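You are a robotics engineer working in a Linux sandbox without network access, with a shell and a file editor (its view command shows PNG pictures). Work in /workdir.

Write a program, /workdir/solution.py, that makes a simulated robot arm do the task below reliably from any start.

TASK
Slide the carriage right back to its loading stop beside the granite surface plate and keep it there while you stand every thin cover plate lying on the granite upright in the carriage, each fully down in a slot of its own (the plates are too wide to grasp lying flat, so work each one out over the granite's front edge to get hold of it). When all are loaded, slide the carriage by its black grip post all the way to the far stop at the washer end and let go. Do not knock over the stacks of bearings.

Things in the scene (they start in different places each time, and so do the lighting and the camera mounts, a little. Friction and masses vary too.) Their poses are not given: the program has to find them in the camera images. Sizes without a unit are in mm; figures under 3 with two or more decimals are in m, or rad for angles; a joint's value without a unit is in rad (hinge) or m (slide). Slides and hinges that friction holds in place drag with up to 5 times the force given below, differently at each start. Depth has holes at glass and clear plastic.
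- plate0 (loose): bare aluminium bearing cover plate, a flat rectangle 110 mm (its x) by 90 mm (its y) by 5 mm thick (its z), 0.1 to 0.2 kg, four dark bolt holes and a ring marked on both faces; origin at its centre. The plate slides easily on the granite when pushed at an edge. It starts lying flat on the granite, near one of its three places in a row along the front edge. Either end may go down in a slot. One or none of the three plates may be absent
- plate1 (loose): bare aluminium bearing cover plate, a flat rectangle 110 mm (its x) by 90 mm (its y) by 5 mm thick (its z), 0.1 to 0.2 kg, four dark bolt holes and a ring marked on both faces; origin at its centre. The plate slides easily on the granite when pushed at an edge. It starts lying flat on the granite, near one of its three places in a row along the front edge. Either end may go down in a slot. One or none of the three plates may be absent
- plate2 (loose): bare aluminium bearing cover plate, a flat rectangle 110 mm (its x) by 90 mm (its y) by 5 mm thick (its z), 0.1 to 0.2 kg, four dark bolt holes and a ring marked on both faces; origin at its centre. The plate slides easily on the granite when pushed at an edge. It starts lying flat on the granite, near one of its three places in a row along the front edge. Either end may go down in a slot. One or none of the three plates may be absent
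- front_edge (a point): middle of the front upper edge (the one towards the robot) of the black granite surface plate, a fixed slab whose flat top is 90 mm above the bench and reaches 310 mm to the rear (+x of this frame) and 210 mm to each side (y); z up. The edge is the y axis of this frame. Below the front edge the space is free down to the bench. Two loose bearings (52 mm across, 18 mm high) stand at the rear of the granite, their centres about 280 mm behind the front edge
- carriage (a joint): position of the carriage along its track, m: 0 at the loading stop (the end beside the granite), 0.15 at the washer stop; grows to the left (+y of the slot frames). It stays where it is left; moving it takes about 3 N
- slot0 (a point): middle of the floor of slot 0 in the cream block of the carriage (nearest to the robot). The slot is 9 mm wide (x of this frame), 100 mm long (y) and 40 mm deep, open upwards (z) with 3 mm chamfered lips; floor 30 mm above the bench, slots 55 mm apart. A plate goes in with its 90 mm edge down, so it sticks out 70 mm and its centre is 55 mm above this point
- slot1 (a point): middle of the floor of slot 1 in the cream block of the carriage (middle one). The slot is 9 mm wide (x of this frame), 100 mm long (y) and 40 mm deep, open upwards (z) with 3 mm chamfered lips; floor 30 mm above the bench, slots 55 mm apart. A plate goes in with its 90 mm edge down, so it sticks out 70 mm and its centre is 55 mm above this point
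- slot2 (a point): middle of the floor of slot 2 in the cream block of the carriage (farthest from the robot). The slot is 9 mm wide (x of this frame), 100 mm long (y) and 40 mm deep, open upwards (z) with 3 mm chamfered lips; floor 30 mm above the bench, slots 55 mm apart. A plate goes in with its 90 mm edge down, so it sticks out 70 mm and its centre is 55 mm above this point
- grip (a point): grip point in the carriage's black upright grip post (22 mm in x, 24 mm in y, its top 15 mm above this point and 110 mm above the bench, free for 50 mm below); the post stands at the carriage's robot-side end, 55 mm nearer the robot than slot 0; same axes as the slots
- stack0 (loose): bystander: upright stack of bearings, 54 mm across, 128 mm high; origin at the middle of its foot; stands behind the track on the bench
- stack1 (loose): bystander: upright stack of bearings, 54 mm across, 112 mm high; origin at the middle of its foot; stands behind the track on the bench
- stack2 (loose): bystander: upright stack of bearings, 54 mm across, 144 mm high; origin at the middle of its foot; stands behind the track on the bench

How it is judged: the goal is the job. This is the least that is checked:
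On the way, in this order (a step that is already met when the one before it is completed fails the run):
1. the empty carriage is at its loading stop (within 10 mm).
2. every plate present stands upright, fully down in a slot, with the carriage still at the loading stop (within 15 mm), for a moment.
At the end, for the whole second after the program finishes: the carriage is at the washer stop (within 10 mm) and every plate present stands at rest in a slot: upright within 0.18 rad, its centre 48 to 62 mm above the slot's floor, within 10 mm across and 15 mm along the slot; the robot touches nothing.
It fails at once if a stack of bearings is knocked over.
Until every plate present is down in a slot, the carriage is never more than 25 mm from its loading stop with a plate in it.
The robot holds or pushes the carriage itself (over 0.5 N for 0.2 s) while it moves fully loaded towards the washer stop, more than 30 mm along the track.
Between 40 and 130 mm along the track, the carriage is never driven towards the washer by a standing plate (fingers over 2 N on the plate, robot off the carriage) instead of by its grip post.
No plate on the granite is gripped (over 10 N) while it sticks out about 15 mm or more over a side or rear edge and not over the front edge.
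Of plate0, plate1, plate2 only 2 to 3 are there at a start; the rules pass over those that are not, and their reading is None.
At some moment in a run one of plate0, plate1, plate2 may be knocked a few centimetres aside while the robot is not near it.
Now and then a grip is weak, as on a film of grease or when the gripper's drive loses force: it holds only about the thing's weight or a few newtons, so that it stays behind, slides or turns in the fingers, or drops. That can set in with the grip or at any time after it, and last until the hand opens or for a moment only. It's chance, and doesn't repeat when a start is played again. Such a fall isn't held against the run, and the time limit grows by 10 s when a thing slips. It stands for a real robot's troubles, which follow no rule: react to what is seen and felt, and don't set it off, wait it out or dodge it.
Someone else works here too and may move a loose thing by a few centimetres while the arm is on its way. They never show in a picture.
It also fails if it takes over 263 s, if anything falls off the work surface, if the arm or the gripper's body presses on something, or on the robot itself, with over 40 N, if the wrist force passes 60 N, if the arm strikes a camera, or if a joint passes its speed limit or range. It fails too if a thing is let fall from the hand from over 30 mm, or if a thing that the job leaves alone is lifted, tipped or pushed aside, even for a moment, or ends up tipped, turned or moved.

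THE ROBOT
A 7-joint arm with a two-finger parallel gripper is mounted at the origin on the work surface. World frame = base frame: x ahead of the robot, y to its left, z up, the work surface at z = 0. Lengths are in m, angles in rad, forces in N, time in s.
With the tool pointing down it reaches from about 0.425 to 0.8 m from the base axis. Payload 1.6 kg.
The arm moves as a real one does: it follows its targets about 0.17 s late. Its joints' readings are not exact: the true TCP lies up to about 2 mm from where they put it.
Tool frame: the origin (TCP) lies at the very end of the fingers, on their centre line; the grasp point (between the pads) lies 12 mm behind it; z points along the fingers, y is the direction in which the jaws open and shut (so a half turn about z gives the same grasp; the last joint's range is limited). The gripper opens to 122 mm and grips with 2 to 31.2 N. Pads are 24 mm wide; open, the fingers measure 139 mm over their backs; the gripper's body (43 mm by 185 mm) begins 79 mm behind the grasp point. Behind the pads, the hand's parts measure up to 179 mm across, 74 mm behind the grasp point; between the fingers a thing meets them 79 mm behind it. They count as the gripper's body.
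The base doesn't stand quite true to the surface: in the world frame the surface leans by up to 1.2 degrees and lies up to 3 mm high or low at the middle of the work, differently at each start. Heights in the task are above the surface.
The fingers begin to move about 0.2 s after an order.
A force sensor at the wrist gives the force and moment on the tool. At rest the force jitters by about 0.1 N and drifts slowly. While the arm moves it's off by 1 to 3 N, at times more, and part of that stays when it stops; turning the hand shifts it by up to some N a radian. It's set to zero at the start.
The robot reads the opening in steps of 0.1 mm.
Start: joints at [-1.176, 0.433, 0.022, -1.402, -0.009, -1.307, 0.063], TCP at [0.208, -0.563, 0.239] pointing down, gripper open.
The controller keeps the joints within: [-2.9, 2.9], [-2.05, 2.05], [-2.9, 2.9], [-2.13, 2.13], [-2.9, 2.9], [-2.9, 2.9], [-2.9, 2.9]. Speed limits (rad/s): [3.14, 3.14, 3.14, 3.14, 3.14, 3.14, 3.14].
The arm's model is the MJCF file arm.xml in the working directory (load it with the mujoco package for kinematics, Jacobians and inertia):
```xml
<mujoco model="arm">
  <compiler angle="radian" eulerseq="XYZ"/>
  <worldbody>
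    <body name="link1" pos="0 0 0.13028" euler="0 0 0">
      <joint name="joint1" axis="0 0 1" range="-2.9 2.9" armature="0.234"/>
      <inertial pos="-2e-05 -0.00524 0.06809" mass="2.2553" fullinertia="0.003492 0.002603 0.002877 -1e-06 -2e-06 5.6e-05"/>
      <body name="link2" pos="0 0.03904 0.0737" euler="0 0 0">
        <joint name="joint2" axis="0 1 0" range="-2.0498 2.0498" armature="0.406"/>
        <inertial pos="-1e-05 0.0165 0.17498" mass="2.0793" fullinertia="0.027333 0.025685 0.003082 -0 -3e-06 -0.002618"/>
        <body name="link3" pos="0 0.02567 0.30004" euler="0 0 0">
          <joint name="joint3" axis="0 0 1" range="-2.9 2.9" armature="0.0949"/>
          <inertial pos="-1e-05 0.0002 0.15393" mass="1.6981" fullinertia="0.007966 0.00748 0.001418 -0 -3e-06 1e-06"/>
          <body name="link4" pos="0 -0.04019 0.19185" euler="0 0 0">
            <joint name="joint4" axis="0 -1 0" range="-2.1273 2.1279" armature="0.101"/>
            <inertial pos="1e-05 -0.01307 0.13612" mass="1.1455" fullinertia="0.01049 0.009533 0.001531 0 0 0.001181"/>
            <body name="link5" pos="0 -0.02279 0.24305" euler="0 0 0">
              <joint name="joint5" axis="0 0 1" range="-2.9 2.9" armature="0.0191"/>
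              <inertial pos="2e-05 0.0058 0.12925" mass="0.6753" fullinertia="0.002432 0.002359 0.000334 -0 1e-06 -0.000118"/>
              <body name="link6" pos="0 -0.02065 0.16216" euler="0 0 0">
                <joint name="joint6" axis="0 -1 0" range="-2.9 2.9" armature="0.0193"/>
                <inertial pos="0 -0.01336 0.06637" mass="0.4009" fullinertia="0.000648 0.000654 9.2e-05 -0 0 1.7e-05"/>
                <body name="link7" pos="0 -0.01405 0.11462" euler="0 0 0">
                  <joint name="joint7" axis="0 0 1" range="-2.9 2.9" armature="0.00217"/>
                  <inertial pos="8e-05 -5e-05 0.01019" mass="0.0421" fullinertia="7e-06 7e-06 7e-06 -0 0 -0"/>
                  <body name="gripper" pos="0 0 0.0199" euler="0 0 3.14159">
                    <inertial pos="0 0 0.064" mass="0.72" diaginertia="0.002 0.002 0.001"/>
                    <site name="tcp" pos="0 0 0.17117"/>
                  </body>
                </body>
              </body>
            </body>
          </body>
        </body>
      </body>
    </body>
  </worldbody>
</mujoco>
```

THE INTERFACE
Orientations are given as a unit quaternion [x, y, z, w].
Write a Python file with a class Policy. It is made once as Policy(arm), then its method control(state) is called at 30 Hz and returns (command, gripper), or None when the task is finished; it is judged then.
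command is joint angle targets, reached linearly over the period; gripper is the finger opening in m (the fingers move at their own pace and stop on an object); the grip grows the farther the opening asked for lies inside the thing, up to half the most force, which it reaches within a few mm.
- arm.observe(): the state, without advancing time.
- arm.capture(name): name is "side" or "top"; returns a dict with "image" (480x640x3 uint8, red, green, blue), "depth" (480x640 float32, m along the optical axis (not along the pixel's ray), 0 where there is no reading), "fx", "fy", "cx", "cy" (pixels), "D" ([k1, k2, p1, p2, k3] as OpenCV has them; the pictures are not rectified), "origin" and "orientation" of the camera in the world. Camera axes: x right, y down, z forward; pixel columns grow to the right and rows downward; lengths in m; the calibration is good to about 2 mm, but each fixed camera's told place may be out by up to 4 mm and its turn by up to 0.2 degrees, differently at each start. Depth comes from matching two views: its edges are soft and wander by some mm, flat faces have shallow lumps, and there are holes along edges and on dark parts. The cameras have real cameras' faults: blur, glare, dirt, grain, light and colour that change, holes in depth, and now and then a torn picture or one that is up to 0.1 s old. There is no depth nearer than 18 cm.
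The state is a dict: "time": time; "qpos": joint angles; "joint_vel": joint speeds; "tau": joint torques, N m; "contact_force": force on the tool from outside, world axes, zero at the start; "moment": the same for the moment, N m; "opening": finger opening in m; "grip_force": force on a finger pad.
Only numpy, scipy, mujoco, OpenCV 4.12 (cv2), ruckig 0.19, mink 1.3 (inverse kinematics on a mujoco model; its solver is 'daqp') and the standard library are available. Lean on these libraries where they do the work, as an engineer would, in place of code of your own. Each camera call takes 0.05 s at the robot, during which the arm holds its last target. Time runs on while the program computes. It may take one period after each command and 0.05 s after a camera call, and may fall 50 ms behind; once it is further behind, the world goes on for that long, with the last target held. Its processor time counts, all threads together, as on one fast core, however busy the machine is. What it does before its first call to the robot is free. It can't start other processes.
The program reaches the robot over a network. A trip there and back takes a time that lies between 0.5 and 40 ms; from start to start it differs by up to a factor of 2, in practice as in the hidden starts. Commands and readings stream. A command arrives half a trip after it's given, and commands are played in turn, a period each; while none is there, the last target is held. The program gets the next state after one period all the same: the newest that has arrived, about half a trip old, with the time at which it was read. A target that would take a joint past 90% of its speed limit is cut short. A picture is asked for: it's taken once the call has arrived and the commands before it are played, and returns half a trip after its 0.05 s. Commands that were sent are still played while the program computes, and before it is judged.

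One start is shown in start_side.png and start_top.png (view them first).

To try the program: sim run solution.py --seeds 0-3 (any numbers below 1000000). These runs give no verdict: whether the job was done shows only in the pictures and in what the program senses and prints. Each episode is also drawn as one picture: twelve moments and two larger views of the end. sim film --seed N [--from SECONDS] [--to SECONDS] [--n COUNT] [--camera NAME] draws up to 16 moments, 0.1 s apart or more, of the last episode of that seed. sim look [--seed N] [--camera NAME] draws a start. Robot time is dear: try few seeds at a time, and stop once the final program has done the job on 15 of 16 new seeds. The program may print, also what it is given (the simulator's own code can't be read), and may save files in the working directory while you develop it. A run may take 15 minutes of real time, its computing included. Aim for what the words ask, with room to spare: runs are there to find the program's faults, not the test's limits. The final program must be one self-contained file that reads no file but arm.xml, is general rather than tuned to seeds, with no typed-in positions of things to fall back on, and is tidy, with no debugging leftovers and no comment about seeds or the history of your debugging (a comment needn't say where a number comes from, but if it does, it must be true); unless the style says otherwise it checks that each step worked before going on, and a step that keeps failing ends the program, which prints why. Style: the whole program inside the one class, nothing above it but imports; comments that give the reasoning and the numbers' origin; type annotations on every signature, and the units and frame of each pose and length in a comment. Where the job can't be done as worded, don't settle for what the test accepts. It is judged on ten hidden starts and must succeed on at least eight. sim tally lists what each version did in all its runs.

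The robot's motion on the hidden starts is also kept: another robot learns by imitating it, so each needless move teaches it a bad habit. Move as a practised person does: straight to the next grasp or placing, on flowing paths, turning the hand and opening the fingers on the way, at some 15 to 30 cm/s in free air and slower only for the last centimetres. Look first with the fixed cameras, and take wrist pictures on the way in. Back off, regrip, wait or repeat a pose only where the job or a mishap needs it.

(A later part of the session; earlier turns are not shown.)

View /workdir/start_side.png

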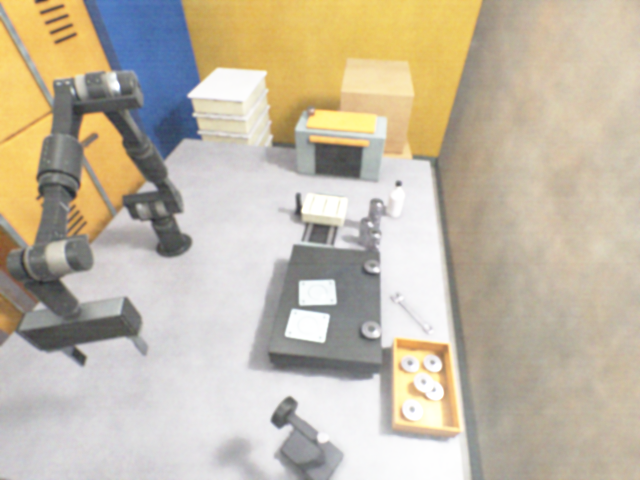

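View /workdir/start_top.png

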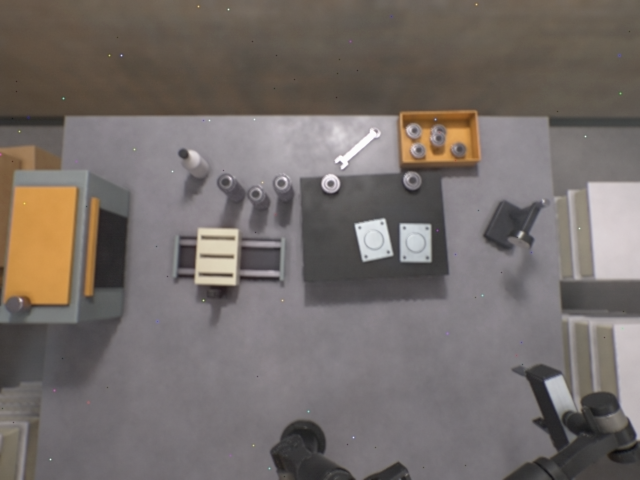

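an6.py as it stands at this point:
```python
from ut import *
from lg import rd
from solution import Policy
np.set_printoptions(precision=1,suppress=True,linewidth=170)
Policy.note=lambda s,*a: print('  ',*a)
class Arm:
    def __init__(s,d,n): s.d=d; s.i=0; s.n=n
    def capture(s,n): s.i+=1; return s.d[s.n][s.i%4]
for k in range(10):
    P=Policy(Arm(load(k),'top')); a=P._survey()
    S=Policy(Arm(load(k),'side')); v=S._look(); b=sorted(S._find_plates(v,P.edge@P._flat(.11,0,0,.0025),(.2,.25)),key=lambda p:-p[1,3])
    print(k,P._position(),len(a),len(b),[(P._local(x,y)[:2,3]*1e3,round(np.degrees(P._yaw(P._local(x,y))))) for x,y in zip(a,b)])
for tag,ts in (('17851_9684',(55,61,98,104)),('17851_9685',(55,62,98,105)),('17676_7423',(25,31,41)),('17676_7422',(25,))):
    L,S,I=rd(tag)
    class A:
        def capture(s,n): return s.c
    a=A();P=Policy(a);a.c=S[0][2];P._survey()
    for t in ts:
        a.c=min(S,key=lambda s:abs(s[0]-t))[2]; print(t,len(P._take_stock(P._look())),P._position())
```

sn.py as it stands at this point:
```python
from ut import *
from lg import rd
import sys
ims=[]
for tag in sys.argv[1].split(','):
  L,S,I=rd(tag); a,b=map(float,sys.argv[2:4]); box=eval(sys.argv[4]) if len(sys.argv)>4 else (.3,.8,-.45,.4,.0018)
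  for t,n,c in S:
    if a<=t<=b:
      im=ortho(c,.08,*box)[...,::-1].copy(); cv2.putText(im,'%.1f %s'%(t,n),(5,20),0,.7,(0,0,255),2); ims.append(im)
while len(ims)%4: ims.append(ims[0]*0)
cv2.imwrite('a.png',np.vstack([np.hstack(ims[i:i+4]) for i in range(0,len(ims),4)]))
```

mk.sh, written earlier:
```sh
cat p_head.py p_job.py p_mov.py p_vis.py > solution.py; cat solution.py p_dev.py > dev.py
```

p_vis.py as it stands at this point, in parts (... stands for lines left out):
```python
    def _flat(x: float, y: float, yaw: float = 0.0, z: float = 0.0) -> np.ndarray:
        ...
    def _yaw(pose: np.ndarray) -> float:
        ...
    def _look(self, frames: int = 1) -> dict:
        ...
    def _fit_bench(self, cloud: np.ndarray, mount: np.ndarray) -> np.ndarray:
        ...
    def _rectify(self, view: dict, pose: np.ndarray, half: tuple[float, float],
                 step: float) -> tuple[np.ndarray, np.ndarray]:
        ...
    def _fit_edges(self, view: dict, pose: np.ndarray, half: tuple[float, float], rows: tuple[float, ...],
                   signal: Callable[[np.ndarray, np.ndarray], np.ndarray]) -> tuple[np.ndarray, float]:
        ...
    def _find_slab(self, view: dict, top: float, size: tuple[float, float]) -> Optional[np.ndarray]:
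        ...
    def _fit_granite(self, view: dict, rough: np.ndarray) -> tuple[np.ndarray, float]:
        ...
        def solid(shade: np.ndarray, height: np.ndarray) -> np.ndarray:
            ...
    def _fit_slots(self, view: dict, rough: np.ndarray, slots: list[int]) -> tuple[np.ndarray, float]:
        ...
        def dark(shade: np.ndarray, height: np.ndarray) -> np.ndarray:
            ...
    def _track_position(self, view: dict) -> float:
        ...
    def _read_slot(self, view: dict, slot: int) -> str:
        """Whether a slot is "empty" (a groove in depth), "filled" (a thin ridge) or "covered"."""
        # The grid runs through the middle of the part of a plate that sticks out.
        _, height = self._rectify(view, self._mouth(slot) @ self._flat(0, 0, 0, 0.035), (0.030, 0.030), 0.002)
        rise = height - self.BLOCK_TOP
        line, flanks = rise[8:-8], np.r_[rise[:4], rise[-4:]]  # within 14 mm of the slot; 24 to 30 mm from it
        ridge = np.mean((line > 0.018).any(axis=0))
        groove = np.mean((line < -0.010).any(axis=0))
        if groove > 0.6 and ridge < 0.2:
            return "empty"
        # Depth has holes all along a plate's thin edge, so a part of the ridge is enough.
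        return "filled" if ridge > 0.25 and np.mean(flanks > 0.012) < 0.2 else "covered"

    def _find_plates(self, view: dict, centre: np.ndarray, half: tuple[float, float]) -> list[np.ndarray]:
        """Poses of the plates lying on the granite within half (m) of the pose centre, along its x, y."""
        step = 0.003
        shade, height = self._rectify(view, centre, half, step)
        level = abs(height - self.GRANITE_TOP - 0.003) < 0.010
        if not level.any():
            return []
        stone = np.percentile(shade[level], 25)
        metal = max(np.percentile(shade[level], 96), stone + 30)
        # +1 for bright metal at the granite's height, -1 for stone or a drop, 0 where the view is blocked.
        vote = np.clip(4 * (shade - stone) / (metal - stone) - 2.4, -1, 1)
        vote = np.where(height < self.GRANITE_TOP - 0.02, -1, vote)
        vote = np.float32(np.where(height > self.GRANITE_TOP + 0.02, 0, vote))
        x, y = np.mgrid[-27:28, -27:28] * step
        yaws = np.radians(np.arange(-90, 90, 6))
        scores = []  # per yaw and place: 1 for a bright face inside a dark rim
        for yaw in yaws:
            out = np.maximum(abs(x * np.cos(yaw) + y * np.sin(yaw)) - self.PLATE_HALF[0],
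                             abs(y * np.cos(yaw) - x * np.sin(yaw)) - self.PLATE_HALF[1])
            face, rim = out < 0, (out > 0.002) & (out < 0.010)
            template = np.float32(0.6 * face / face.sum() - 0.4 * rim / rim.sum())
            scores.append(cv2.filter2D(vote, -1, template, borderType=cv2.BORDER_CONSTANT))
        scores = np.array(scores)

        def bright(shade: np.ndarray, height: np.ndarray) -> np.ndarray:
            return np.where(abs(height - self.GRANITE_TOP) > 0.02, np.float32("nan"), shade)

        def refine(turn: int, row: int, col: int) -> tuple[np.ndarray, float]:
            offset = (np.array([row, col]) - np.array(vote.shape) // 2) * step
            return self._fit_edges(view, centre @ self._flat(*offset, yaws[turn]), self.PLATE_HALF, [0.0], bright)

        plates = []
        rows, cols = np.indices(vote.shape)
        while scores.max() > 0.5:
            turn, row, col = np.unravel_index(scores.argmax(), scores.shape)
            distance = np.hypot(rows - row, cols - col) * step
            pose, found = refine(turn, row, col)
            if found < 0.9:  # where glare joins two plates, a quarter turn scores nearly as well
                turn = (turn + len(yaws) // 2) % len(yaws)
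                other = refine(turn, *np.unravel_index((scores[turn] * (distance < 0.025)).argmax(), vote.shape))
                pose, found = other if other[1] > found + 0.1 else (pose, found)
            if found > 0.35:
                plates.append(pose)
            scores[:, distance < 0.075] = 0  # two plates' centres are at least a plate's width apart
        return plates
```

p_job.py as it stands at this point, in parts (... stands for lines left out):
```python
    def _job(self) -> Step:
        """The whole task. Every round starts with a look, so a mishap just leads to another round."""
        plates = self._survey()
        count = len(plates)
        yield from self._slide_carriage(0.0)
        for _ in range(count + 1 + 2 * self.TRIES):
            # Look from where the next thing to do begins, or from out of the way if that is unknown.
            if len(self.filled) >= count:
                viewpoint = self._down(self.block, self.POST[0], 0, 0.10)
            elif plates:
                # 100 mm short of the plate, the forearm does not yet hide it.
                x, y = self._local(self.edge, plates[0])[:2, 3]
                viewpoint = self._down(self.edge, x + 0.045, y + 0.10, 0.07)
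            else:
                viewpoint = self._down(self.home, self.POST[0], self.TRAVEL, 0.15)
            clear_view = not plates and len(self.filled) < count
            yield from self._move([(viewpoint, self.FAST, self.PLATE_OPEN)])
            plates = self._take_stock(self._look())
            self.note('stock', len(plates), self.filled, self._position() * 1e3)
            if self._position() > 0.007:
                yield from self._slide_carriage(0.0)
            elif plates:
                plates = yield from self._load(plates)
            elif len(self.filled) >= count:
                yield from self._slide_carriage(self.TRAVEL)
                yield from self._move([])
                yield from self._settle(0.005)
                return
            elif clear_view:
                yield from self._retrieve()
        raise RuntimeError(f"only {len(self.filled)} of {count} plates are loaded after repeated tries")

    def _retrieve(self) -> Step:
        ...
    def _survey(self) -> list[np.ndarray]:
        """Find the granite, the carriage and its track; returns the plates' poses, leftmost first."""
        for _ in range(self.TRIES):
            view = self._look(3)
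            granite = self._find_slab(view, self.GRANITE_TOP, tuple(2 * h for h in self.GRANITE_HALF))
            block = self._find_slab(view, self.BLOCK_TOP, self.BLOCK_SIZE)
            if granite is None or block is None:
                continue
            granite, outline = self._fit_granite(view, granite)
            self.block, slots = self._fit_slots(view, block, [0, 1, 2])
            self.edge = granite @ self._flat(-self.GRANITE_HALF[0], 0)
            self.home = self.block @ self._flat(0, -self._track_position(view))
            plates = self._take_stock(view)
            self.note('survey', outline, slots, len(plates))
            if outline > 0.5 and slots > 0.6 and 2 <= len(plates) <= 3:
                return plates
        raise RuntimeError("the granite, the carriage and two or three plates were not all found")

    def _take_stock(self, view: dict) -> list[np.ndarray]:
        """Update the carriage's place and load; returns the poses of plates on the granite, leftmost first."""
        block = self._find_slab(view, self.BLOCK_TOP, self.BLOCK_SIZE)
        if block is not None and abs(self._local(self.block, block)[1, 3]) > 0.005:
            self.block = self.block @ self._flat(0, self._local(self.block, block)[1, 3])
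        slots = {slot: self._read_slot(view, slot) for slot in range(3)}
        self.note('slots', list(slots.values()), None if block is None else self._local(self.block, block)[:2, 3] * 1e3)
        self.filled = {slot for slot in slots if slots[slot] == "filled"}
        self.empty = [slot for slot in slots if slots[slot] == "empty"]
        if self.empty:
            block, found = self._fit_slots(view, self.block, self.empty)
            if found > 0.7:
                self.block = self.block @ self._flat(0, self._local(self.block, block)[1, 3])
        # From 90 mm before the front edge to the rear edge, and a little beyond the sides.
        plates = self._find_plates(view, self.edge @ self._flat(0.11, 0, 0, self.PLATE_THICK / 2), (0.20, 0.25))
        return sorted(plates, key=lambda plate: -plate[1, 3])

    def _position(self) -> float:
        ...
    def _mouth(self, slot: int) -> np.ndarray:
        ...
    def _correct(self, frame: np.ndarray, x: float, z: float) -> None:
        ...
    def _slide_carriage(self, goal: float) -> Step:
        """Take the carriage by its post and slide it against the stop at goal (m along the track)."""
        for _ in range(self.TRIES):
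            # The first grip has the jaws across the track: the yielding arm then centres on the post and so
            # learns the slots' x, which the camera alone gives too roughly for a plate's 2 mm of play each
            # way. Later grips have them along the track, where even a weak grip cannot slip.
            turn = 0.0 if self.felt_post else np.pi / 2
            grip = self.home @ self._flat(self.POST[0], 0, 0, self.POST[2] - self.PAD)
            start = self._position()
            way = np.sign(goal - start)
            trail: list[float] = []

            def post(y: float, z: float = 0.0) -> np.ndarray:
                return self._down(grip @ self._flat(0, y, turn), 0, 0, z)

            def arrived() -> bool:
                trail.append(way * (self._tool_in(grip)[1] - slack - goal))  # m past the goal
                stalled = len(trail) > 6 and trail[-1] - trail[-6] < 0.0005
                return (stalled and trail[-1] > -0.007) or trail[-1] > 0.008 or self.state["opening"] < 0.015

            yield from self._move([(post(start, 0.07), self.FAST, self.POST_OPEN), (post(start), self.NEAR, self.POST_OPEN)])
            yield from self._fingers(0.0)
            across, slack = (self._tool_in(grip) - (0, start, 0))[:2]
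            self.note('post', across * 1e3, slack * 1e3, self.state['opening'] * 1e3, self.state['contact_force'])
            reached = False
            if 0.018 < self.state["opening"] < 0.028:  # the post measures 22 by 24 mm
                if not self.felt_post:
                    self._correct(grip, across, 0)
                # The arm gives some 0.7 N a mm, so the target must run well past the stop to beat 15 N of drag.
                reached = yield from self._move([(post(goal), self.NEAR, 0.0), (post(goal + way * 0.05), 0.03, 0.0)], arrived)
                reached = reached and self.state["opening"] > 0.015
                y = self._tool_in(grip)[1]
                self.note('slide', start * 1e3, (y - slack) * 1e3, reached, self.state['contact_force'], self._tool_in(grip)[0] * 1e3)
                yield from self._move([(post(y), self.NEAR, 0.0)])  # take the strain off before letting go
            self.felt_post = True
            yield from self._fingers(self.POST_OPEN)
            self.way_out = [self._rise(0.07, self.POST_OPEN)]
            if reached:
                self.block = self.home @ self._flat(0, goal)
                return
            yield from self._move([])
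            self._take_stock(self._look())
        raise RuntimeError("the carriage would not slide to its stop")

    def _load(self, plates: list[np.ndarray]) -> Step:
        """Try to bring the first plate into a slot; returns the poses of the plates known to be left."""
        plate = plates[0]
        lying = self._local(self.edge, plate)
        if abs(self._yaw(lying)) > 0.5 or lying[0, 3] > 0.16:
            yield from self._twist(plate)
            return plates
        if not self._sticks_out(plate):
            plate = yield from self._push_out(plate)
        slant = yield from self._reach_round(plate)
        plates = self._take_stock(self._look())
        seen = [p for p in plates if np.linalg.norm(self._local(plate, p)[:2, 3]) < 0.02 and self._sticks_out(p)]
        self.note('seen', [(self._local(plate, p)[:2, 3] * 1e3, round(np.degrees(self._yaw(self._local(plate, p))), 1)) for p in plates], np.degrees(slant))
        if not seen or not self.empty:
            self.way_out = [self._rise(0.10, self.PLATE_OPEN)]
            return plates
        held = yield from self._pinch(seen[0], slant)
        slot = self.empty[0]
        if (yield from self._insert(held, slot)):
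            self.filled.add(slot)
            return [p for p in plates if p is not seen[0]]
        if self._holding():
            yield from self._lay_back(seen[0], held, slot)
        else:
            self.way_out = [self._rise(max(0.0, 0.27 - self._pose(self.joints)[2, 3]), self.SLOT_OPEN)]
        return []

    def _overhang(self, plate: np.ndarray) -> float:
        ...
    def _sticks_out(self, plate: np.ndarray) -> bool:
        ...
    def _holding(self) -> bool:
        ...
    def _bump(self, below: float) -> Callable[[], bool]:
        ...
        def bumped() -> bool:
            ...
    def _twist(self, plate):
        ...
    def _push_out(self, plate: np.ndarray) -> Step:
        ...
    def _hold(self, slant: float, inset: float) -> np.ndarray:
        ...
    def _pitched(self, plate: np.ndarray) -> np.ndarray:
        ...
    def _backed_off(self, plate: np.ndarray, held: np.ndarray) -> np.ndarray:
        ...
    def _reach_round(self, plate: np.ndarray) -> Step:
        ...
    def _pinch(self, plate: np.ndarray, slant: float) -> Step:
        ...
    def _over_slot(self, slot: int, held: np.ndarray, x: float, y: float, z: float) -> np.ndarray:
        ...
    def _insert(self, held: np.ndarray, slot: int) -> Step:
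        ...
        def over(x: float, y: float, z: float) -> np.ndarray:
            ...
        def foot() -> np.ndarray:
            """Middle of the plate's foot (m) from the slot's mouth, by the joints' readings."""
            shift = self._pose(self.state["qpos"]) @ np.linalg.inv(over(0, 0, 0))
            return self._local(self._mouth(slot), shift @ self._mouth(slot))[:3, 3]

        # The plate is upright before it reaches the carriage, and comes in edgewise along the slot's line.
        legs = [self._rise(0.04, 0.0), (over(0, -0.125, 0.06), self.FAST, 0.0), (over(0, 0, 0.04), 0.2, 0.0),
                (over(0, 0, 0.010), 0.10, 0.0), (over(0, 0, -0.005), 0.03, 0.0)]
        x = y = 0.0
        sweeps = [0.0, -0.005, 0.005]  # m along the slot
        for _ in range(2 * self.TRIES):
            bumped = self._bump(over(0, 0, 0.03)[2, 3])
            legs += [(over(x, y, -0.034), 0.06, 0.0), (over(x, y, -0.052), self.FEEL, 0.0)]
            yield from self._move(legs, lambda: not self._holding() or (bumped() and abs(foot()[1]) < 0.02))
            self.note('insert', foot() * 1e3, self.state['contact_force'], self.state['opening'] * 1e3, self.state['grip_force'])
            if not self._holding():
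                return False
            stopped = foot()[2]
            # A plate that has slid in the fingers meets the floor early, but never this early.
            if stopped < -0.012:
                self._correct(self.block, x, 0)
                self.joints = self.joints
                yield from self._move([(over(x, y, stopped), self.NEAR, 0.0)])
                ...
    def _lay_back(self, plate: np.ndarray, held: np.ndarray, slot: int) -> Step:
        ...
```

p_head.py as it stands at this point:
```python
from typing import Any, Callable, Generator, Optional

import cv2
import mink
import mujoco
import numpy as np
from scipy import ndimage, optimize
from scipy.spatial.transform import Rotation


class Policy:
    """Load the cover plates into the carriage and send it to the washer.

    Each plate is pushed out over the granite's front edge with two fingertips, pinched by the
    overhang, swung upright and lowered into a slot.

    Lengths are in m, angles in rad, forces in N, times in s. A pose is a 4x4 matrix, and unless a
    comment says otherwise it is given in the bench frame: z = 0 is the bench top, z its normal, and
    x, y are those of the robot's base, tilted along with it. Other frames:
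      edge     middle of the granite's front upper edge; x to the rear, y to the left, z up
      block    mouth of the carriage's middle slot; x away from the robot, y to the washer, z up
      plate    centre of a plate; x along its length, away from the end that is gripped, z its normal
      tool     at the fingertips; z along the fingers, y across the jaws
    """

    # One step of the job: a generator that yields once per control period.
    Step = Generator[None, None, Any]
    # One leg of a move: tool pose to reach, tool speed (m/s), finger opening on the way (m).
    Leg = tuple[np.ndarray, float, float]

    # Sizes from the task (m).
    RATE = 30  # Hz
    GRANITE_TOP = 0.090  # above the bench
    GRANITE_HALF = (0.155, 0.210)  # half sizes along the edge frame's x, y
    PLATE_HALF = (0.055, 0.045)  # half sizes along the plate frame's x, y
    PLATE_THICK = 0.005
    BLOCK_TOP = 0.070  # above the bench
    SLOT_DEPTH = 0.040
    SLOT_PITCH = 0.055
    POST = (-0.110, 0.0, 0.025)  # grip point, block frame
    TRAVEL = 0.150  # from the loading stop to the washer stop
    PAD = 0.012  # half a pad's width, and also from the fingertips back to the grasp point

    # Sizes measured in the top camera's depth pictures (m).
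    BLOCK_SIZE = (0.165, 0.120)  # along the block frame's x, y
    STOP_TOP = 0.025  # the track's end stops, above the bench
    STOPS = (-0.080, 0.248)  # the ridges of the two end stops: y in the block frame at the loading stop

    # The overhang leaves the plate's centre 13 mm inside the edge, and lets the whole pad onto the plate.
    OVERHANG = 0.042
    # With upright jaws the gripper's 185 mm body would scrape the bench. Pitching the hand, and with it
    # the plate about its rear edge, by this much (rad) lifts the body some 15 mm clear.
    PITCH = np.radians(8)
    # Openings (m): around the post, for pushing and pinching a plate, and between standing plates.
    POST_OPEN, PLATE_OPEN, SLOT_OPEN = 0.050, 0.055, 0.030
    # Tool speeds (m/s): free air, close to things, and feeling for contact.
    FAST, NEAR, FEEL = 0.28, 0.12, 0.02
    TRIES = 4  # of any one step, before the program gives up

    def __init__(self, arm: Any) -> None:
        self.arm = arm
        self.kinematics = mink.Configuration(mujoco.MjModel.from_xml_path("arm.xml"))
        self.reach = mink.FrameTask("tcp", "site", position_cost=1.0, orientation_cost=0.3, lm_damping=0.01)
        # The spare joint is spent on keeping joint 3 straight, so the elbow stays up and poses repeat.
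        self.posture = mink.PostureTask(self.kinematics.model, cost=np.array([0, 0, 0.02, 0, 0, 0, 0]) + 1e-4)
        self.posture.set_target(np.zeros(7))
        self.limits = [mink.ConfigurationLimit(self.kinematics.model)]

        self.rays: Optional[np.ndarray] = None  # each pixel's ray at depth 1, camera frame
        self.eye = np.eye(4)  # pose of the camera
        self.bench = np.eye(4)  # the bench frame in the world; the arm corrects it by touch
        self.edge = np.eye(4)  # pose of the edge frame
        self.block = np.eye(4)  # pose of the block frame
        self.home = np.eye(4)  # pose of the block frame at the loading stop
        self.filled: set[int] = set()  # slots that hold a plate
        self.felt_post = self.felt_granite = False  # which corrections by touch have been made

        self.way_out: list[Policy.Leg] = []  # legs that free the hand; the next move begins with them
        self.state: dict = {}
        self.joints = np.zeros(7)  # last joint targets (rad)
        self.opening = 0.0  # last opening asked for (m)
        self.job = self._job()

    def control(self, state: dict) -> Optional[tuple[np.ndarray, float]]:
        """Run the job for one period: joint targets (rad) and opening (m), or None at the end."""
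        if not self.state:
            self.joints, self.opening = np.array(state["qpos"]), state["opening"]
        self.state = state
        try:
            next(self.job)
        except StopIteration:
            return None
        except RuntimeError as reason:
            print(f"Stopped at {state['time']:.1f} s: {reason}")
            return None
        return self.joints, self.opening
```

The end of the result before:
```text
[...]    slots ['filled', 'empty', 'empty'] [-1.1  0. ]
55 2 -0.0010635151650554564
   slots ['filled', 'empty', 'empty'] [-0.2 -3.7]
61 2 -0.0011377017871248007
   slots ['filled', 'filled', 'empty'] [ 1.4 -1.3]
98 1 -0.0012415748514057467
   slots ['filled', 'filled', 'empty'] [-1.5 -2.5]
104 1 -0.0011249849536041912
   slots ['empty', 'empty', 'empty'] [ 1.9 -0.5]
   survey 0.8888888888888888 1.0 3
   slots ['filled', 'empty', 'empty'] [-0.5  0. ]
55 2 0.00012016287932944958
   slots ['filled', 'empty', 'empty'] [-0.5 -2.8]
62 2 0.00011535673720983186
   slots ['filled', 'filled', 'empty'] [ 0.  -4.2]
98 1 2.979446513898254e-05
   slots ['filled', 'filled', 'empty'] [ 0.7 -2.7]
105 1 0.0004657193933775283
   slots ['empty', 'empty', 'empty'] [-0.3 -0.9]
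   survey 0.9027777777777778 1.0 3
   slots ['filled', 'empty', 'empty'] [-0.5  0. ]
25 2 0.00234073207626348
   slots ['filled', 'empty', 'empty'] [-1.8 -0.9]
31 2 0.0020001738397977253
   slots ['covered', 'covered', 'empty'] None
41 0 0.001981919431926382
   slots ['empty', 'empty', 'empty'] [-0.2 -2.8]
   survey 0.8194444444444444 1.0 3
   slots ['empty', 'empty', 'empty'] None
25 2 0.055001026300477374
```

```bash
cd /workdir; sed -i 's/(out > 0.002) & (out < 0.010)/(out > 0.005) \& (out < 0.012)/' p_vis.py; sed -i 's/\[1, 3\]) > 0.005:/[1, 3]) > 0.008:/' p_job.py; sh mk.sh; python an6.py | grep -v "^  " | head -10; sim run dev.py --seeds 2-5
```

```text
0 0.08799438592392173 2 2 [(array([-7.3, -1.3]), 1), (array([-6.7,  0.5]), 0)]
1 0.09501528755301211 2 2 [(array([ 3. , -7.3]), 0), (array([ 1.8, -7.8]), 0)]
2 0.05498728793490268 3 3 [(array([1.1, 3.6]), 0), (array([-0.4,  4.2]), -1), (array([-0.2,  4.7]), 0)]
3 0.10799655192518343 3 3 [(array([0.2, 0.7]), 0), (array([0.7, 1. ]), 0), (array([1.3, 1.4]), 0)]
4 0.0649963389282224 2 4 [(array([-21.8,   3.1]), -89), (array([ 31.2, 113.6]), 72)]
5 0.06403007133612867 3 3 [(array([-18.5,   4.7]), -90), (array([-1.2,  4.4]), 0), (array([-1.5,  3.7]), 0)]
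6 0.06299946465462807 3 3 [(array([7.4, 2.3]), 91), (array([-9.4,  2.8]), 1), (array([-7.7,  4.5]), 0)]
7 0.06799546044248045 3 3 [(array([-1.9, -1.3]), 0), (array([-1.4, -0.3]), 0), (array([-1.4, -1.2]), 0)]
8 0.08300157381211962 3 3 [(array([-2.4,  2.8]), 0), (array([-1.8,  3.6]), 0), (array([-2.6,  3.8]), 0)]
9 0.06201162131763424 3 3 [(array([3.8, 2. ]), 0), (array([2.9, 3. ]), 0), (array([1.7, 4.1]), 0)]
seed 2: stopped at 11.73 s: the force at the wrist passed 60 N (11.73 s, 0.23 s of it while the program computed)
  peaks (forces smoothed over 0.04 s; joint_speed as a share of its limit): {'wrist_N': 60.59, 'joint_speed': 0.39}
  printed:
    log 18401_11821
    0.0 slots ['empty', 'empty', 'empty'] [-0.3 -3.4]
    0.0 survey 0.89 1.0 3
    4.9 post -3.68 -0.4 22.05 [-5.4 -0.   4.5]
    6.3 slide 65.0 1.94 True [-2.4  9.4 10.4] -0.09
    9.2 slots ['empty', 'empty', 'empty'] [-1.7  0. ]
    9.2 stock 3 set() 18.31
seed 3: ran (61.5 s, 0.22 s of it while the program computed)
  peaks (forces smoothed over 0.04 s; joint_speed as a share of its limit): {'wrist_N': 26.68, 'joint_speed': 0.42}; upsets: ['plate2 knocked at 38.9 s']
  printed:
    log 18401_11822
    0.0 slots ['empty', 'empty', 'empty'] [-1.6 -3. ]
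    0.0 survey 0.86 1.0 3
    4.8 post -0.41 -0.88 21.9 [-1.7  0.2  0.8]
    6.7 slide 54.99 -1.44 True [-2.7 18.   7.7] 0.08
    9.6 slots ['covered', 'empty', 'empty'] None
    9.6 stock 3 set() -0.65
    11.2 touch 2.92
    14.0 pushed [68.2 -0.5  2.3] [-0.3  0.1 -0.4]
    15.9 slots ['empty', 'empty', 'empty'] [-0.3 -3.5]
    15.9 seen [(array([-2.4, -1. ]), np.float64(0.2)), (array([  92.2, -118.7]), np.float64(-4.5)), (array([  99.1, -240.1]), np.float64(0.6))] 55.0
    17.8 pinch 4.92 15.58 [-0.4 -0.3  0.8] [-0.2 -0.3 -0.9]
    22.2 insert [  0.2   1.1 -39.7] [-0.3 -0.6  1.5] 4.92 15.6
    25.0 slots ['filled', 'empty', 'empty'] [-0.5 -1.1]
    25.0 stock 2 {0} -1.17
    28.1 pushed [66.8  0.7  0.1] [ 0.4 -0.5 -0.7]
    30.1 slots ['filled', 'empty', 'empty'] [-0.3 -2.6]
    30.1 seen [(array([-2.2, -1.6]), np.float64(0.6)), (array([  99. , -121.4]), np.float64(0.6))] 35.0
    31.9 pinch 4.92 15.59 [-0.1  0.1 -0.4] [-0.2 -0.2 -0.3]
    36.5 insert [  0.7   1.  -39.5] [-0.6 -0.7  2.9] 4.92 15.6
    39.7 slots ['filled', 'filled', 'empty'] [-0.1 -2.7]
    39.7 stock 1 {0, 1} -1.39
    42.8 pushed [67.3  0.6 -0.4] [ 1.6 -0.4  1.9]
    44.8 slots ['filled', 'filled', 'empty'] [-0.3 -2.5]
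    44.8 seen [(array([-2.7, -2.3]), np.float64(0.6))] 25.0
    46.6 pinch 4.92 15.59 [-0.8 -0.4 -0.2] [ 0.3  0.4 -0.4]
    51.4 insert [  0.6   0.7 -39.6] [-0.3 -0.6  2.5] 4.92 15.6
    53.9 slots ['filled', 'filled', 'filled'] [-1.8 -2.3]
    53.9 stock 0 {0, 1, 2} -1.27
    55.6 post 0.7 0.52 23.99 [-0.1  0.2  0.1]
    58.1 slide -1.27 148.59 True [ -6.6 -17.1  14.3] 0.69
seed 4: ran (63.62 s, 0.17 s of it while the program computed)
  peaks (forces smoothed over 0.04 s; joint_speed as a share of its limit): {'wrist_N': 26.88, 'joint_speed': 0.43}
  printed:
    log 18401_11826
    0.0 slots ['empty', 'empty', 'empty'] [ 1.1 -0.3]
    0.0 survey 0.92 1.0 3
    5.0 post 3.93 0.88 22.05 [3.4 3.9 1.9]
    6.9 slide 108.01 -0.02 True [ 1.6 14.   7.8] 0.3
    9.8 slots ['covered', 'covered', 'filled'] None
    9.8 stock 3 {2} 0.0
    11.4 touch 1.51
    14.3 pushed [69.4  0.6  3.4] [ 1.9 -0.2  0.8]
    16.3 slots ['empty', 'empty', 'empty'] [-0.7 -0.6]
    16.3 seen [(array([-2.2, -1.1]), np.float64(-0.3)), (array([  92.8, -118.7]), np.float64(-0.4)), (array([ 102.6, -238.2]), np.float64(-2.8))] 55.0
    18.2 pinch 4.92 15.57 [ 0.7 -0.7 -0.8] [-0.3 -2.9 -1.1]
    22.5 insert [  0.4   0.9 -36.6] [-0.   0.1  0.9] 4.92 15.6
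    25.4 slots ['filled', 'empty', 'empty'] [ 0.6 -1.2]
    25.4 stock 2 {0} 1.22
    28.4 pushed [67.5  1.5  0. ] [3.2 0.8 0.4]
    30.4 slots ['filled', 'empty', 'empty'] [ 0.4 -3.1]
    30.4 seen [(array([-2.4, -2.6]), np.float64(-0.3)), (array([ 102.6, -119.3]), np.float64(-2.9))] 40.0
    32.3 pinch 4.92 15.55 [-0.3 -0.5 -1.4] [-0.6 -2.2 -0.9]
    36.8 insert [  0.6   0.5 -39.2] [ 0.2 -0.1  1. ] 4.92 15.6
    40.0 slots ['filled', 'filled', 'empty'] [-0.3 -3.7]
    40.0 stock 1 {0, 1} 1.37
    43.3 pushed [67.1  2.1  0. ] [ 1.4 -0.6  1. ]
    45.4 slots ['filled', 'filled', 'empty'] [ 0.8 -2.4]
    45.4 seen [(array([-3.4,  8.1]), np.float64(-0.9))] 25.0
    47.2 pinch 4.92 15.55 [-0.1 -0.5 -0.2] [-1.  -2.1 -0.5]
    51.9 insert [  0.5   0.5 -38.6] [-0.1  0.6  1.4] 4.92 15.6
    54.5 slots ['covered', 'filled', 'filled'] [-0.4 -3.5]
    54.5 stock 0 {1, 2} 2.82
    55.6 slots ['filled', 'filled', 'filled'] [-3.8 -6.2]
    55.6 stock 0 {0, 1, 2} 2.82
    57.8 post 0.09 -1.72 23.99 [0.1 0.7 1.7]
    60.3 slide 2.82 152.71 True [-10.5 -11.5  16.5] -0.39
seed 5: ran (46.23 s, 0.16 s of it while the program computed)
  peaks (forces smoothed over 0.04 s; joint_speed as a share of its limit): {'wrist_N': 26.62, 'joint_speed': 0.44}
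  printed:
    log 18401_11827
    0.0 slots ['empty', 'empty', 'empty'] [ 0.2 -2.2]
    0.0 survey 0.92 1.0 2
    4.9 post 1.91 0.33 21.9 [ 1.4 -0.4 -0.1]
    6.4 slide 65.0 0.61 True [ 1.1 14.4  6.6] 0.05
    9.3 slots ['covered', 'covered', 'covered'] None
    9.3 stock 2 set() 0.0
    10.9 touch 2.51
    13.7 pushed [69.  -1.   2.9] [ 1.3 -0.9  0.4]
    15.7 slots ['empty', 'empty', 'empty'] [-0.2 -0.8]
    15.7 seen [(array([-2.4,  2.3]), np.float64(-0.2)), (array([  92.8, -114.9]), np.float64(7.8))] 55.0
    17.6 pinch 4.92 15.6 [-0.9 -1.3 -1.3] [-0.1 -0.3 -0.3]
    22.0 insert [  0.3   0.7 -40.1] [-0.1 -2.1  2.9] 4.92 15.6
    24.9 slots ['filled', 'empty', 'empty'] [ 0.2 -1.1]
    24.9 stock 1 {0} 1.11
    27.9 pushed [67.3  0.8  0.2] [ 2.   0.3 -0.1]
    29.9 slots ['filled', 'empty', 'empty'] [ 1.1 -3.6]
    29.9 seen [(array([-3.1,  4.9]), np.float64(-0.1))] 40.0
    31.8 pinch 4.92 15.59 [-1.1 -1.9 -1. ] [-0.5 -0.9 -0.5]
    36.4 insert [  0.6   0.5 -39.7] [-0.1 -1.7  2.8] 4.92 15.6
    38.7 slots ['filled', 'filled', 'empty'] [-2.7 -3.6]
    38.7 stock 0 {0, 1} 1.28
    40.4 post 0.15 -2.01 23.99 [-1.2 -0.8  1.8]
    42.9 slide 1.28 151.17 True [-10.  -13.8  15.1] 0.02
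seed 2 drawn, picture: /workdir/pics/film_20_2.png
seed 3 drawn, picture: /workdir/pics/film_20_3.png
seed 4 drawn, picture: /workdir/pics/film_20_4.png
seed 5 drawn, picture: /workdir/pics/film_20_5.png
4 run
```

```bash
cd /workdir; cat > ed.py <<'E'
def sub(f,a,b):
    s=open(f).read(); assert s.count(a)==1,(s.count(a),a); open(f,'w').write(s.replace(a,b))
def between(f,a,b,new):
    s=open(f).read(); i=s.index(a); j=s.index(b,i) if b else len(s); open(f,'w').write(s[:i]+new+s[j:])
E
python - <<'E'
from ed import *
between('p_job.py','        block = self._find_slab(view, self.BLOCK_TOP, self.BLOCK_SIZE)\n        if block is not None and abs',"        # From 90 mm before",'''        _, height = self._rectify(view, self.block, (0.08, 0.09), 0.005)
        if np.mean(height > self.ARM_ABOVE) < 0.02:  # a half-hidden block would seem to have moved
            block = self._find_slab(view, self.BLOCK_TOP, self.BLOCK_SIZE)
            if block is not None and abs(self._local(self.block, block)[1, 3]) > 0.008:
                self.block = self.block @ self._flat(0, self._local(self.block, block)[1, 3])
        seen = [self._read_slot(view, slot) for slot in range(3)]
        self.slots = [old if new == "hidden" else new for old, new in zip(self.slots, seen)]
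        self.note('slots', seen)
        if "empty" in seen:
            block, found = self._fit_slots(view, self.block, [slot for slot in range(3) if seen[slot] == "empty"])
            if found > 0.7:
                self.block = self.block @ self._flat(0, self._local(self.block, block)[1, 3])
''')
s=open('p_job.py').read()
s=s.replace('len(self.filled)','self.slots.count("filled")').replace("self.filled, self._position()","self.slots, self._position()").replace('not self.empty:','"empty" not in self.slots:').replace('slot = self.empty[0]','slot = self.slots.index("empty")').replace('self.filled.add(slot)','self.slots[slot] = "filled"').replace('''f"only {self.slots.count("filled")} of''','''f"only {self.slots.count('filled')} of''')
s=s.replace("self._down(self.block, self.POST[0], 0, 0.10)","self._down(self.block, self.POST[0] - 0.01, 0, 0.09)")
s=s.replace("                self.joints = self.joints\n","")
open('p_job.py','w').write(s)
sub('p_job.py','''            yield from self._move([(post(start, 0.07), self.FAST, self.POST_OPEN), (post(start), self.NEAR, self.POST_OPEN)])
            yield from self._fingers(0.0)
''','''            legs = [(post(start, 0.07), self.FAST, self.POST_OPEN), (post(start), 0.08, self.POST_OPEN)]
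            if not (yield from self._move(legs, self._bump(post(start, 0.04)[2, 3]))):
                yield from self._fingers(0.0)
''')
sub('p_head.py','''        self.filled: set[int] = set()  # slots that hold a plate''','''        self.slots = ["empty"] * 3  # what each slot holds, as _read_slot names it''')
sub('p_head.py','OVERHANG = 0.042','OVERHANG = 0.040')
sub('p_head.py','''    # The overhang leaves''','''    ARM_ABOVE = 0.165  # height above the bench from which a thing over the carriage can only be the arm

    # The overhang leaves''')
between('p_vis.py','        rise = height - self.BLOCK_TOP','        line, flanks','''        if np.mean(height[8:-8] > self.ARM_ABOVE) > 0.05:
            return "hidden"
        rise = np.where(height > self.ARM_ABOVE, 0, height - self.BLOCK_TOP)
''')
E
sh mk.sh; cat > run.sh <<'E'
sim run ${2:-dev.py} --seeds $1 > out_$1.txt; grep -E "^seed.*(ran|stopped)|peaks|log |Stopped|Error|swept|slide|twist|stray|lost" out_$1.txt | sed 's/peaks (forces.*limit)://' | cut -c1-200
E
sh run.sh 2,6-12
```

```text
seed 2: ran (61.53 s, 0.19 s of it while the program computed)
   {'wrist_N': 19.65, 'joint_speed': 0.45}
    log 18497_15125
    6.5 slide 65.0 1.93 True [-2.7  9.8 10.1] -0.09
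    58.3 slide 1.84 151.74 True [-7.6 -7.1 11.1] 0.53
seed 6: ran (62.12 s, 0.18 s of it while the program computed)
   {'wrist_N': 26.21, 'joint_speed': 0.59}; upsets: ['plate0 knocked at 19.1 s']
    log 18497_15122
    6.9 slide 62.99 -1.6 True [-2.1 14.   8.5] -0.15
    58.8 slide -0.67 149.21 True [ -8.9 -15.9  15.1] 0.32
seed 7: ran (62.48 s, 0.18 s of it while the program computed)
   {'wrist_N': 24.66, 'joint_speed': 0.43}; upsets: ['plate1 knocked at 29.2 s']
    log 18497_15123
    7.0 slide 82.99 0.21 True [-3.8 17.5  9.4] -0.33
    59.1 slide 0.24 150.14 True [ -4.9 -16.6  13. ] 0.48
seed 8: ran (61.8 s, 0.18 s of it while the program computed)
   {'wrist_N': 26.16, 'joint_speed': 0.49}; upsets: ['plate2 knocked at 19.2 s']
    log 18497_15124
    6.9 slide 67.97 -0.98 True [-1.  18.6  8.9] 0.23
    58.4 slide 0.39 150.26 True [ -6.1 -16.7  13.6] -0.38
seed 9: ran (61.58 s, 0.17 s of it while the program computed)
   {'wrist_N': 25.6, 'joint_speed': 0.55}; upsets: ['plate2 knocked at 37.9 s']
    log 18554_16732
    6.5 slide 63.0 1.47 True [-5.  11.8 10.4] 0.22
    58.3 slide 2.19 152.24 True [-4.1 -9.8 10.1] -0.47
seed 10: ran (62.78 s, 0.17 s of it while the program computed)
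   {'wrist_N': 21.62, 'joint_speed': 0.49}; upsets: ['plate1 knocked at 24.8 s']
    log 18554_16735
    6.8 slide 71.99 -0.68 True [-3.2 14.9 10.9] -0.0
    59.4 slide -0.49 149.56 True [ -1.8 -15.3   9.2] -0.11
seed 11: ran (43.72 s, 0.19 s of it while the program computed)
   {'wrist_N': 16.92, 'joint_speed': 0.57}; upsets: ['plate2 knocked at 22.5 s']
    log 18560_16889
    6.7 slide 50.02 -1.15 True [ 0.8 12.5  6.3] -0.4
    22.9 swept [ -3.4  -1.  -12.7] -4.39 0.0
    37.9 swept [ 2.  -1.2 -2.8] 2.99 0.0
    Stopped at 42.3 s: twist
seed 12: ran (27.92 s, 0.17 s of it while the program computed)
   {'wrist_N': 19.9, 'joint_speed': 0.43}; upsets: ['plate0 knocked at 16.5 s']
    log 18560_16892
    7.3 slide 91.99 -0.89 True [-0.5 15.7  7.6] 0.09
    Stopped at 26.5 s: twist
```

```bash
cd /workdir; sed -n '/^seed 11: ran/,/^seed 2 drawn/p' out_2,6-12.txt | cut -c1-220; grep -E "insert|post|pushed" out_2,6-12.txt | awk '{$1="";print}' | sort | cut -c1-100; python sn.py 18560_16889,18560_16892 9 50
```

View /workdir/a.png

```text
seed 11: ran (43.72 s, 0.19 s of it while the program computed)
  peaks (forces smoothed over 0.04 s; joint_speed as a share of its limit): {'wrist_N': 16.92, 'joint_speed': 0.57}; upsets: ['plate2 knocked at 22.5 s']
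  printed:
    log 18560_16889
    0.0 slots ['empty', 'empty', 'empty']
    0.0 survey 0.89 0.97 3
    5.2 post 7.14 0.06 22.05 [10.9  1.6 -5.2]
    6.7 slide 50.02 -1.15 True [ 0.8 12.5  6.3] -0.4
    9.7 slots ['covered', 'covered', 'empty']
    9.7 stock 3 ['covered', 'covered', 'empty'] -0.69
    11.6 touch -4.83
    14.4 pushed [69.   0.2  2.8] [ 0.9 -0.1  0.5]
    16.4 slots ['empty', 'empty', 'empty']
    16.4 seen [(array([-0.6, -1.5]), np.float64(0.3)), (array([  96. , -119.2]), np.float64(6.6)), (array([ 101.8, -234.5]), np.float64(1.2))] 60.0
    18.3 pinch 4.92 15.6 [-0.3 -1.  -1.6] [-0.1 -0.8 -0.6]
    21.8 insert [ 1.6 -0.5 -2.5] [-1.8 -1.8  5.6] 4.92 15.6
    22.9 swept [ -3.4  -1.  -12.7] -4.39 0.0
    24.3 insert [ -3.6   1.3 -41.7] [ 2.  -1.9  1.5] 4.92 15.6
    27.2 slots ['filled', 'empty', 'empty']
    27.2 stock 2 ['filled', 'empty', 'empty'] -0.79
    30.3 pushed [67.2  1.7  0.1] [ 0.8  0.7 -0. ]
    32.3 slots ['filled', 'empty', 'empty']
    32.3 seen [(array([-3.6,  1. ]), np.float64(0.4)), (array([162.4, -94.7]), np.float64(0.6))] 40.0
    34.1 pinch 4.92 15.57 [-0.8 -0.7 -1.7] [-0.7 -1.3 -0.7]
    37.8 insert [ 1.1 -0.1  1.3] [-0.2 -1.2  3. ] 4.92 15.61
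    37.9 swept [ 2.  -1.2 -2.8] 2.99 0.0
    39.1 insert [  3.    1.4 -38.6] [ 0.3 -2.   1.7] 4.92 15.6
    42.3 slots ['filled', 'filled', 'empty']
    42.3 stock 1 ['filled', 'filled', 'empty'] 1.63
    Stopped at 42.3 s: twist
seed 12: ran (27.92 s, 0.17 s of it while the program computed)
  peaks (forces smoothed over 0.04 s; joint_speed as a share of its limit): {'wrist_N': 19.9, 'joint_speed': 0.43}; upsets: ['plate0 knocked at 16.5 s']
  printed:
    log 18560_16892
    0.0 slots ['empty', 'empty', 'empty']
    0.0 survey 0.9 1.0 2
    5.3 post 0.01 -0.14 21.9 [0.3 0.  0.3]
    7.3 slide 91.99 -0.89 True [-0.5 15.7  7.6] 0.09
    10.5 slots ['empty', 'empty', 'empty']
    10.5 stock 2 ['empty', 'empty', 'empty'] -0.08
    12.2 touch 0.32
    14.9 pushed [69.   0.4  2.3] [-0.  -0.5 -0.2]
    16.9 slots ['empty', 'empty', 'empty']
    16.9 seen [(array([-2.9, -0.8]), np.float64(-0.0)), (array([182.2, -99. ]), np.float64(0.6))] 45.0
    18.7 pinch 4.92 15.59 [-0.8  0.1  0.3] [-0.2 -0.4 -0.4]
    23.2 insert [  0.2   1.8 -39.7] [-0.7  0.   2.7] 4.92 15.6
    26.5 slots ['filled', 'empty', 'empty']
    26.5 stock 1 ['filled', 'empty', 'empty'] -0.22
    Stopped at 26.5 s: twist
seed 2 drawn, picture: /workdir/pics/film_28_2.png
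 insert [ -3.6 1.3 -41.7] [ 2. -1.9 1.5] 4.92 15.6
 insert [ 0.2 1.8 -39.7] [-0.7 0. 2.7] 4.92 15.6
 insert [ 0.3 0.3 -40.4] [-0.1 -0.3 2.8] 4.92 15.59
 insert [ 0.3 0.7 -42.2] [-0.4 -0.7 1.9] 4.92 15.6
 insert [ 0.4 0.4 -40.7] [ 0.6 -0.9 2.2] 4.92 15.6
 insert [ 0.4 0.4 -41. ] [-0.4 -0.6 3. ] 4.92 15.6
 insert [ 0.4 0.4 -41.2] [-0.5 -0.1 1.8] 4.92 15.6
 insert [ 0.4 1. -39.7] [-0.1 -1.2 2.7] 4.92 15.6
 insert [ 0.5 0.5 -39.3] [-0.2 0.1 1.1] 4.92 15.59
 insert [ 0.5 0.5 -40.6] [-1. -0.2 1.4] 4.92 15.6
 insert [ 0.5 0.5 -42.3] [-0.3 -0.9 2.2] 4.92 15.6
 insert [ 0.5 0.7 -39.9] [-0.3 -0.4 1.9] 4.92 15.6
 insert [ 0.5 0.8 -39.4] [-0.3 -0.6 2.1] 4.92 15.59
 insert [ 0.6 0.2 -39.3] [ 0.3 -0.1 1.5] 4.92 15.59
 insert [ 0.6 0.4 -40.8] [ 0.2 -0.5 2.4] 4.92 15.6
 insert [ 0.6 0.4 -40.8] [-0.6 -0.5 2. ] 4.92 15.6
 insert [ 0.6 0.5 -40.8] [-0.5 -0.3 2.9] 4.92 15.6
 insert [ 0.8 0.2 -41.1] [ 0.5 -0.8 1.4] 4.92 15.6
 insert [ 0.9 0.5 -39.7] [-0.2 -0.5 2.8] 4.92 15.6
 insert [ 1.1 -0.1 1.3] [-0.2 -1.2 3. ] 4.92 15.61
 insert [ 1.6 -0.5 -2.5] [-1.8 -1.8 5.6] 4.92 15.6
 insert [ 2.2 25.9 -34.6] [-2.7 5.3 24.1] 5.07 15.65
 insert [ 3. 1.4 -38.6] [ 0.3 -2. 1.7] 4.92 15.6
 post -0.04 -2.63 23.99 [-0.6 1.9 0.4]
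 post -3.68 -0.49 22.05 [-5.3 0. 3.8]
 post -3.72 0.23 22.05 [-6.4 1.3 5.1]
 post 0.01 -0.14 21.9 [0.3 0. 0.3]
 post 0.12 0.73 23.99 [-0.8 2.8 -0.1]
 post 0.14 -0.0 23.99 [-1.4 -0.2 0.3]
 post 0.14 -0.26 23.99 [-0.2 -0.2 0.3]
 post 0.15 -1.32 23.99 [-1.1 1.1 1. ]
 post 0.25 0.42 23.99 [ 0.7 1.8 -0.1]
 post 0.9 0.42 21.9 [ 1.9 1.4 -0.4]
 post 0.96 -0.16 21.9 [ 0.8 -0.6 -1. ]
 post 2.32 0.43 22.05 [ 2.2 -0.1 0.3]
 post 4.3 0.38 22.05 [3.7 2.3 0.1]
 post 7.14 0.06 22.05 [10.9 1.6 -5.2]
 pushed [66.5 1. -0.6] [-0.5 0.1 0. ]
 pushed [66.9 0.5 0.4] [ 0.9 0.3 -0.5]
 pushed [67. 0.5 0.3] [ 0.7 1.9 -0.4]
 pushed [67.2 1.7 0.1] [ 0.8 0.7 -0. ]
 pushed [67.3 1.7 0.1] [-0.4 1. -0.2]
 pushed [67.3 2.3 0.3] [3.1 1. 1.3]
 pushed [67.4 2.2 0.2] [0.1 1.6 3.8]
 pushed [67.4 2.2 0.3] [1.9 1.6 0.7]
 pushed [67.6 2. 0.2] [0.4 0.4 2.1]
 pushed [67.7 0.7 0.3] [1.4 0.7 3.5]
 pushed [68.1 0.5 0.2] [2.5 0. 1.2]
 pushed [68.7 0.7 2.3] [-0.6 -0.2 -0.3]
 pushed [68.9 -0.1 2.5] [2. 0.3 0.2]
 pushed [69. -0.2 2.6] [ 0.5 -0. -0.3]
 pushed [69. 0.2 2.8] [ 0.9 -0.1 0.5]
 pushed [69. 0.4 2.3] [-0. -0.5 -0.2]
 pushed [69.2 0.7 0.3] [ 3.8 -0.4 1.1]
 pushed [69.3 -0.3 2.9] [ 0.8 -0.5 1. ]
 pushed [69.3 1.5 2.9] [1.2 0.5 0.6]
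 pushed [69.4 -0.2 3.1] [1.5 0.4 1.2]
 pushed [77.5 6.3 0.4] [ 6. -1.4 4.1]
```

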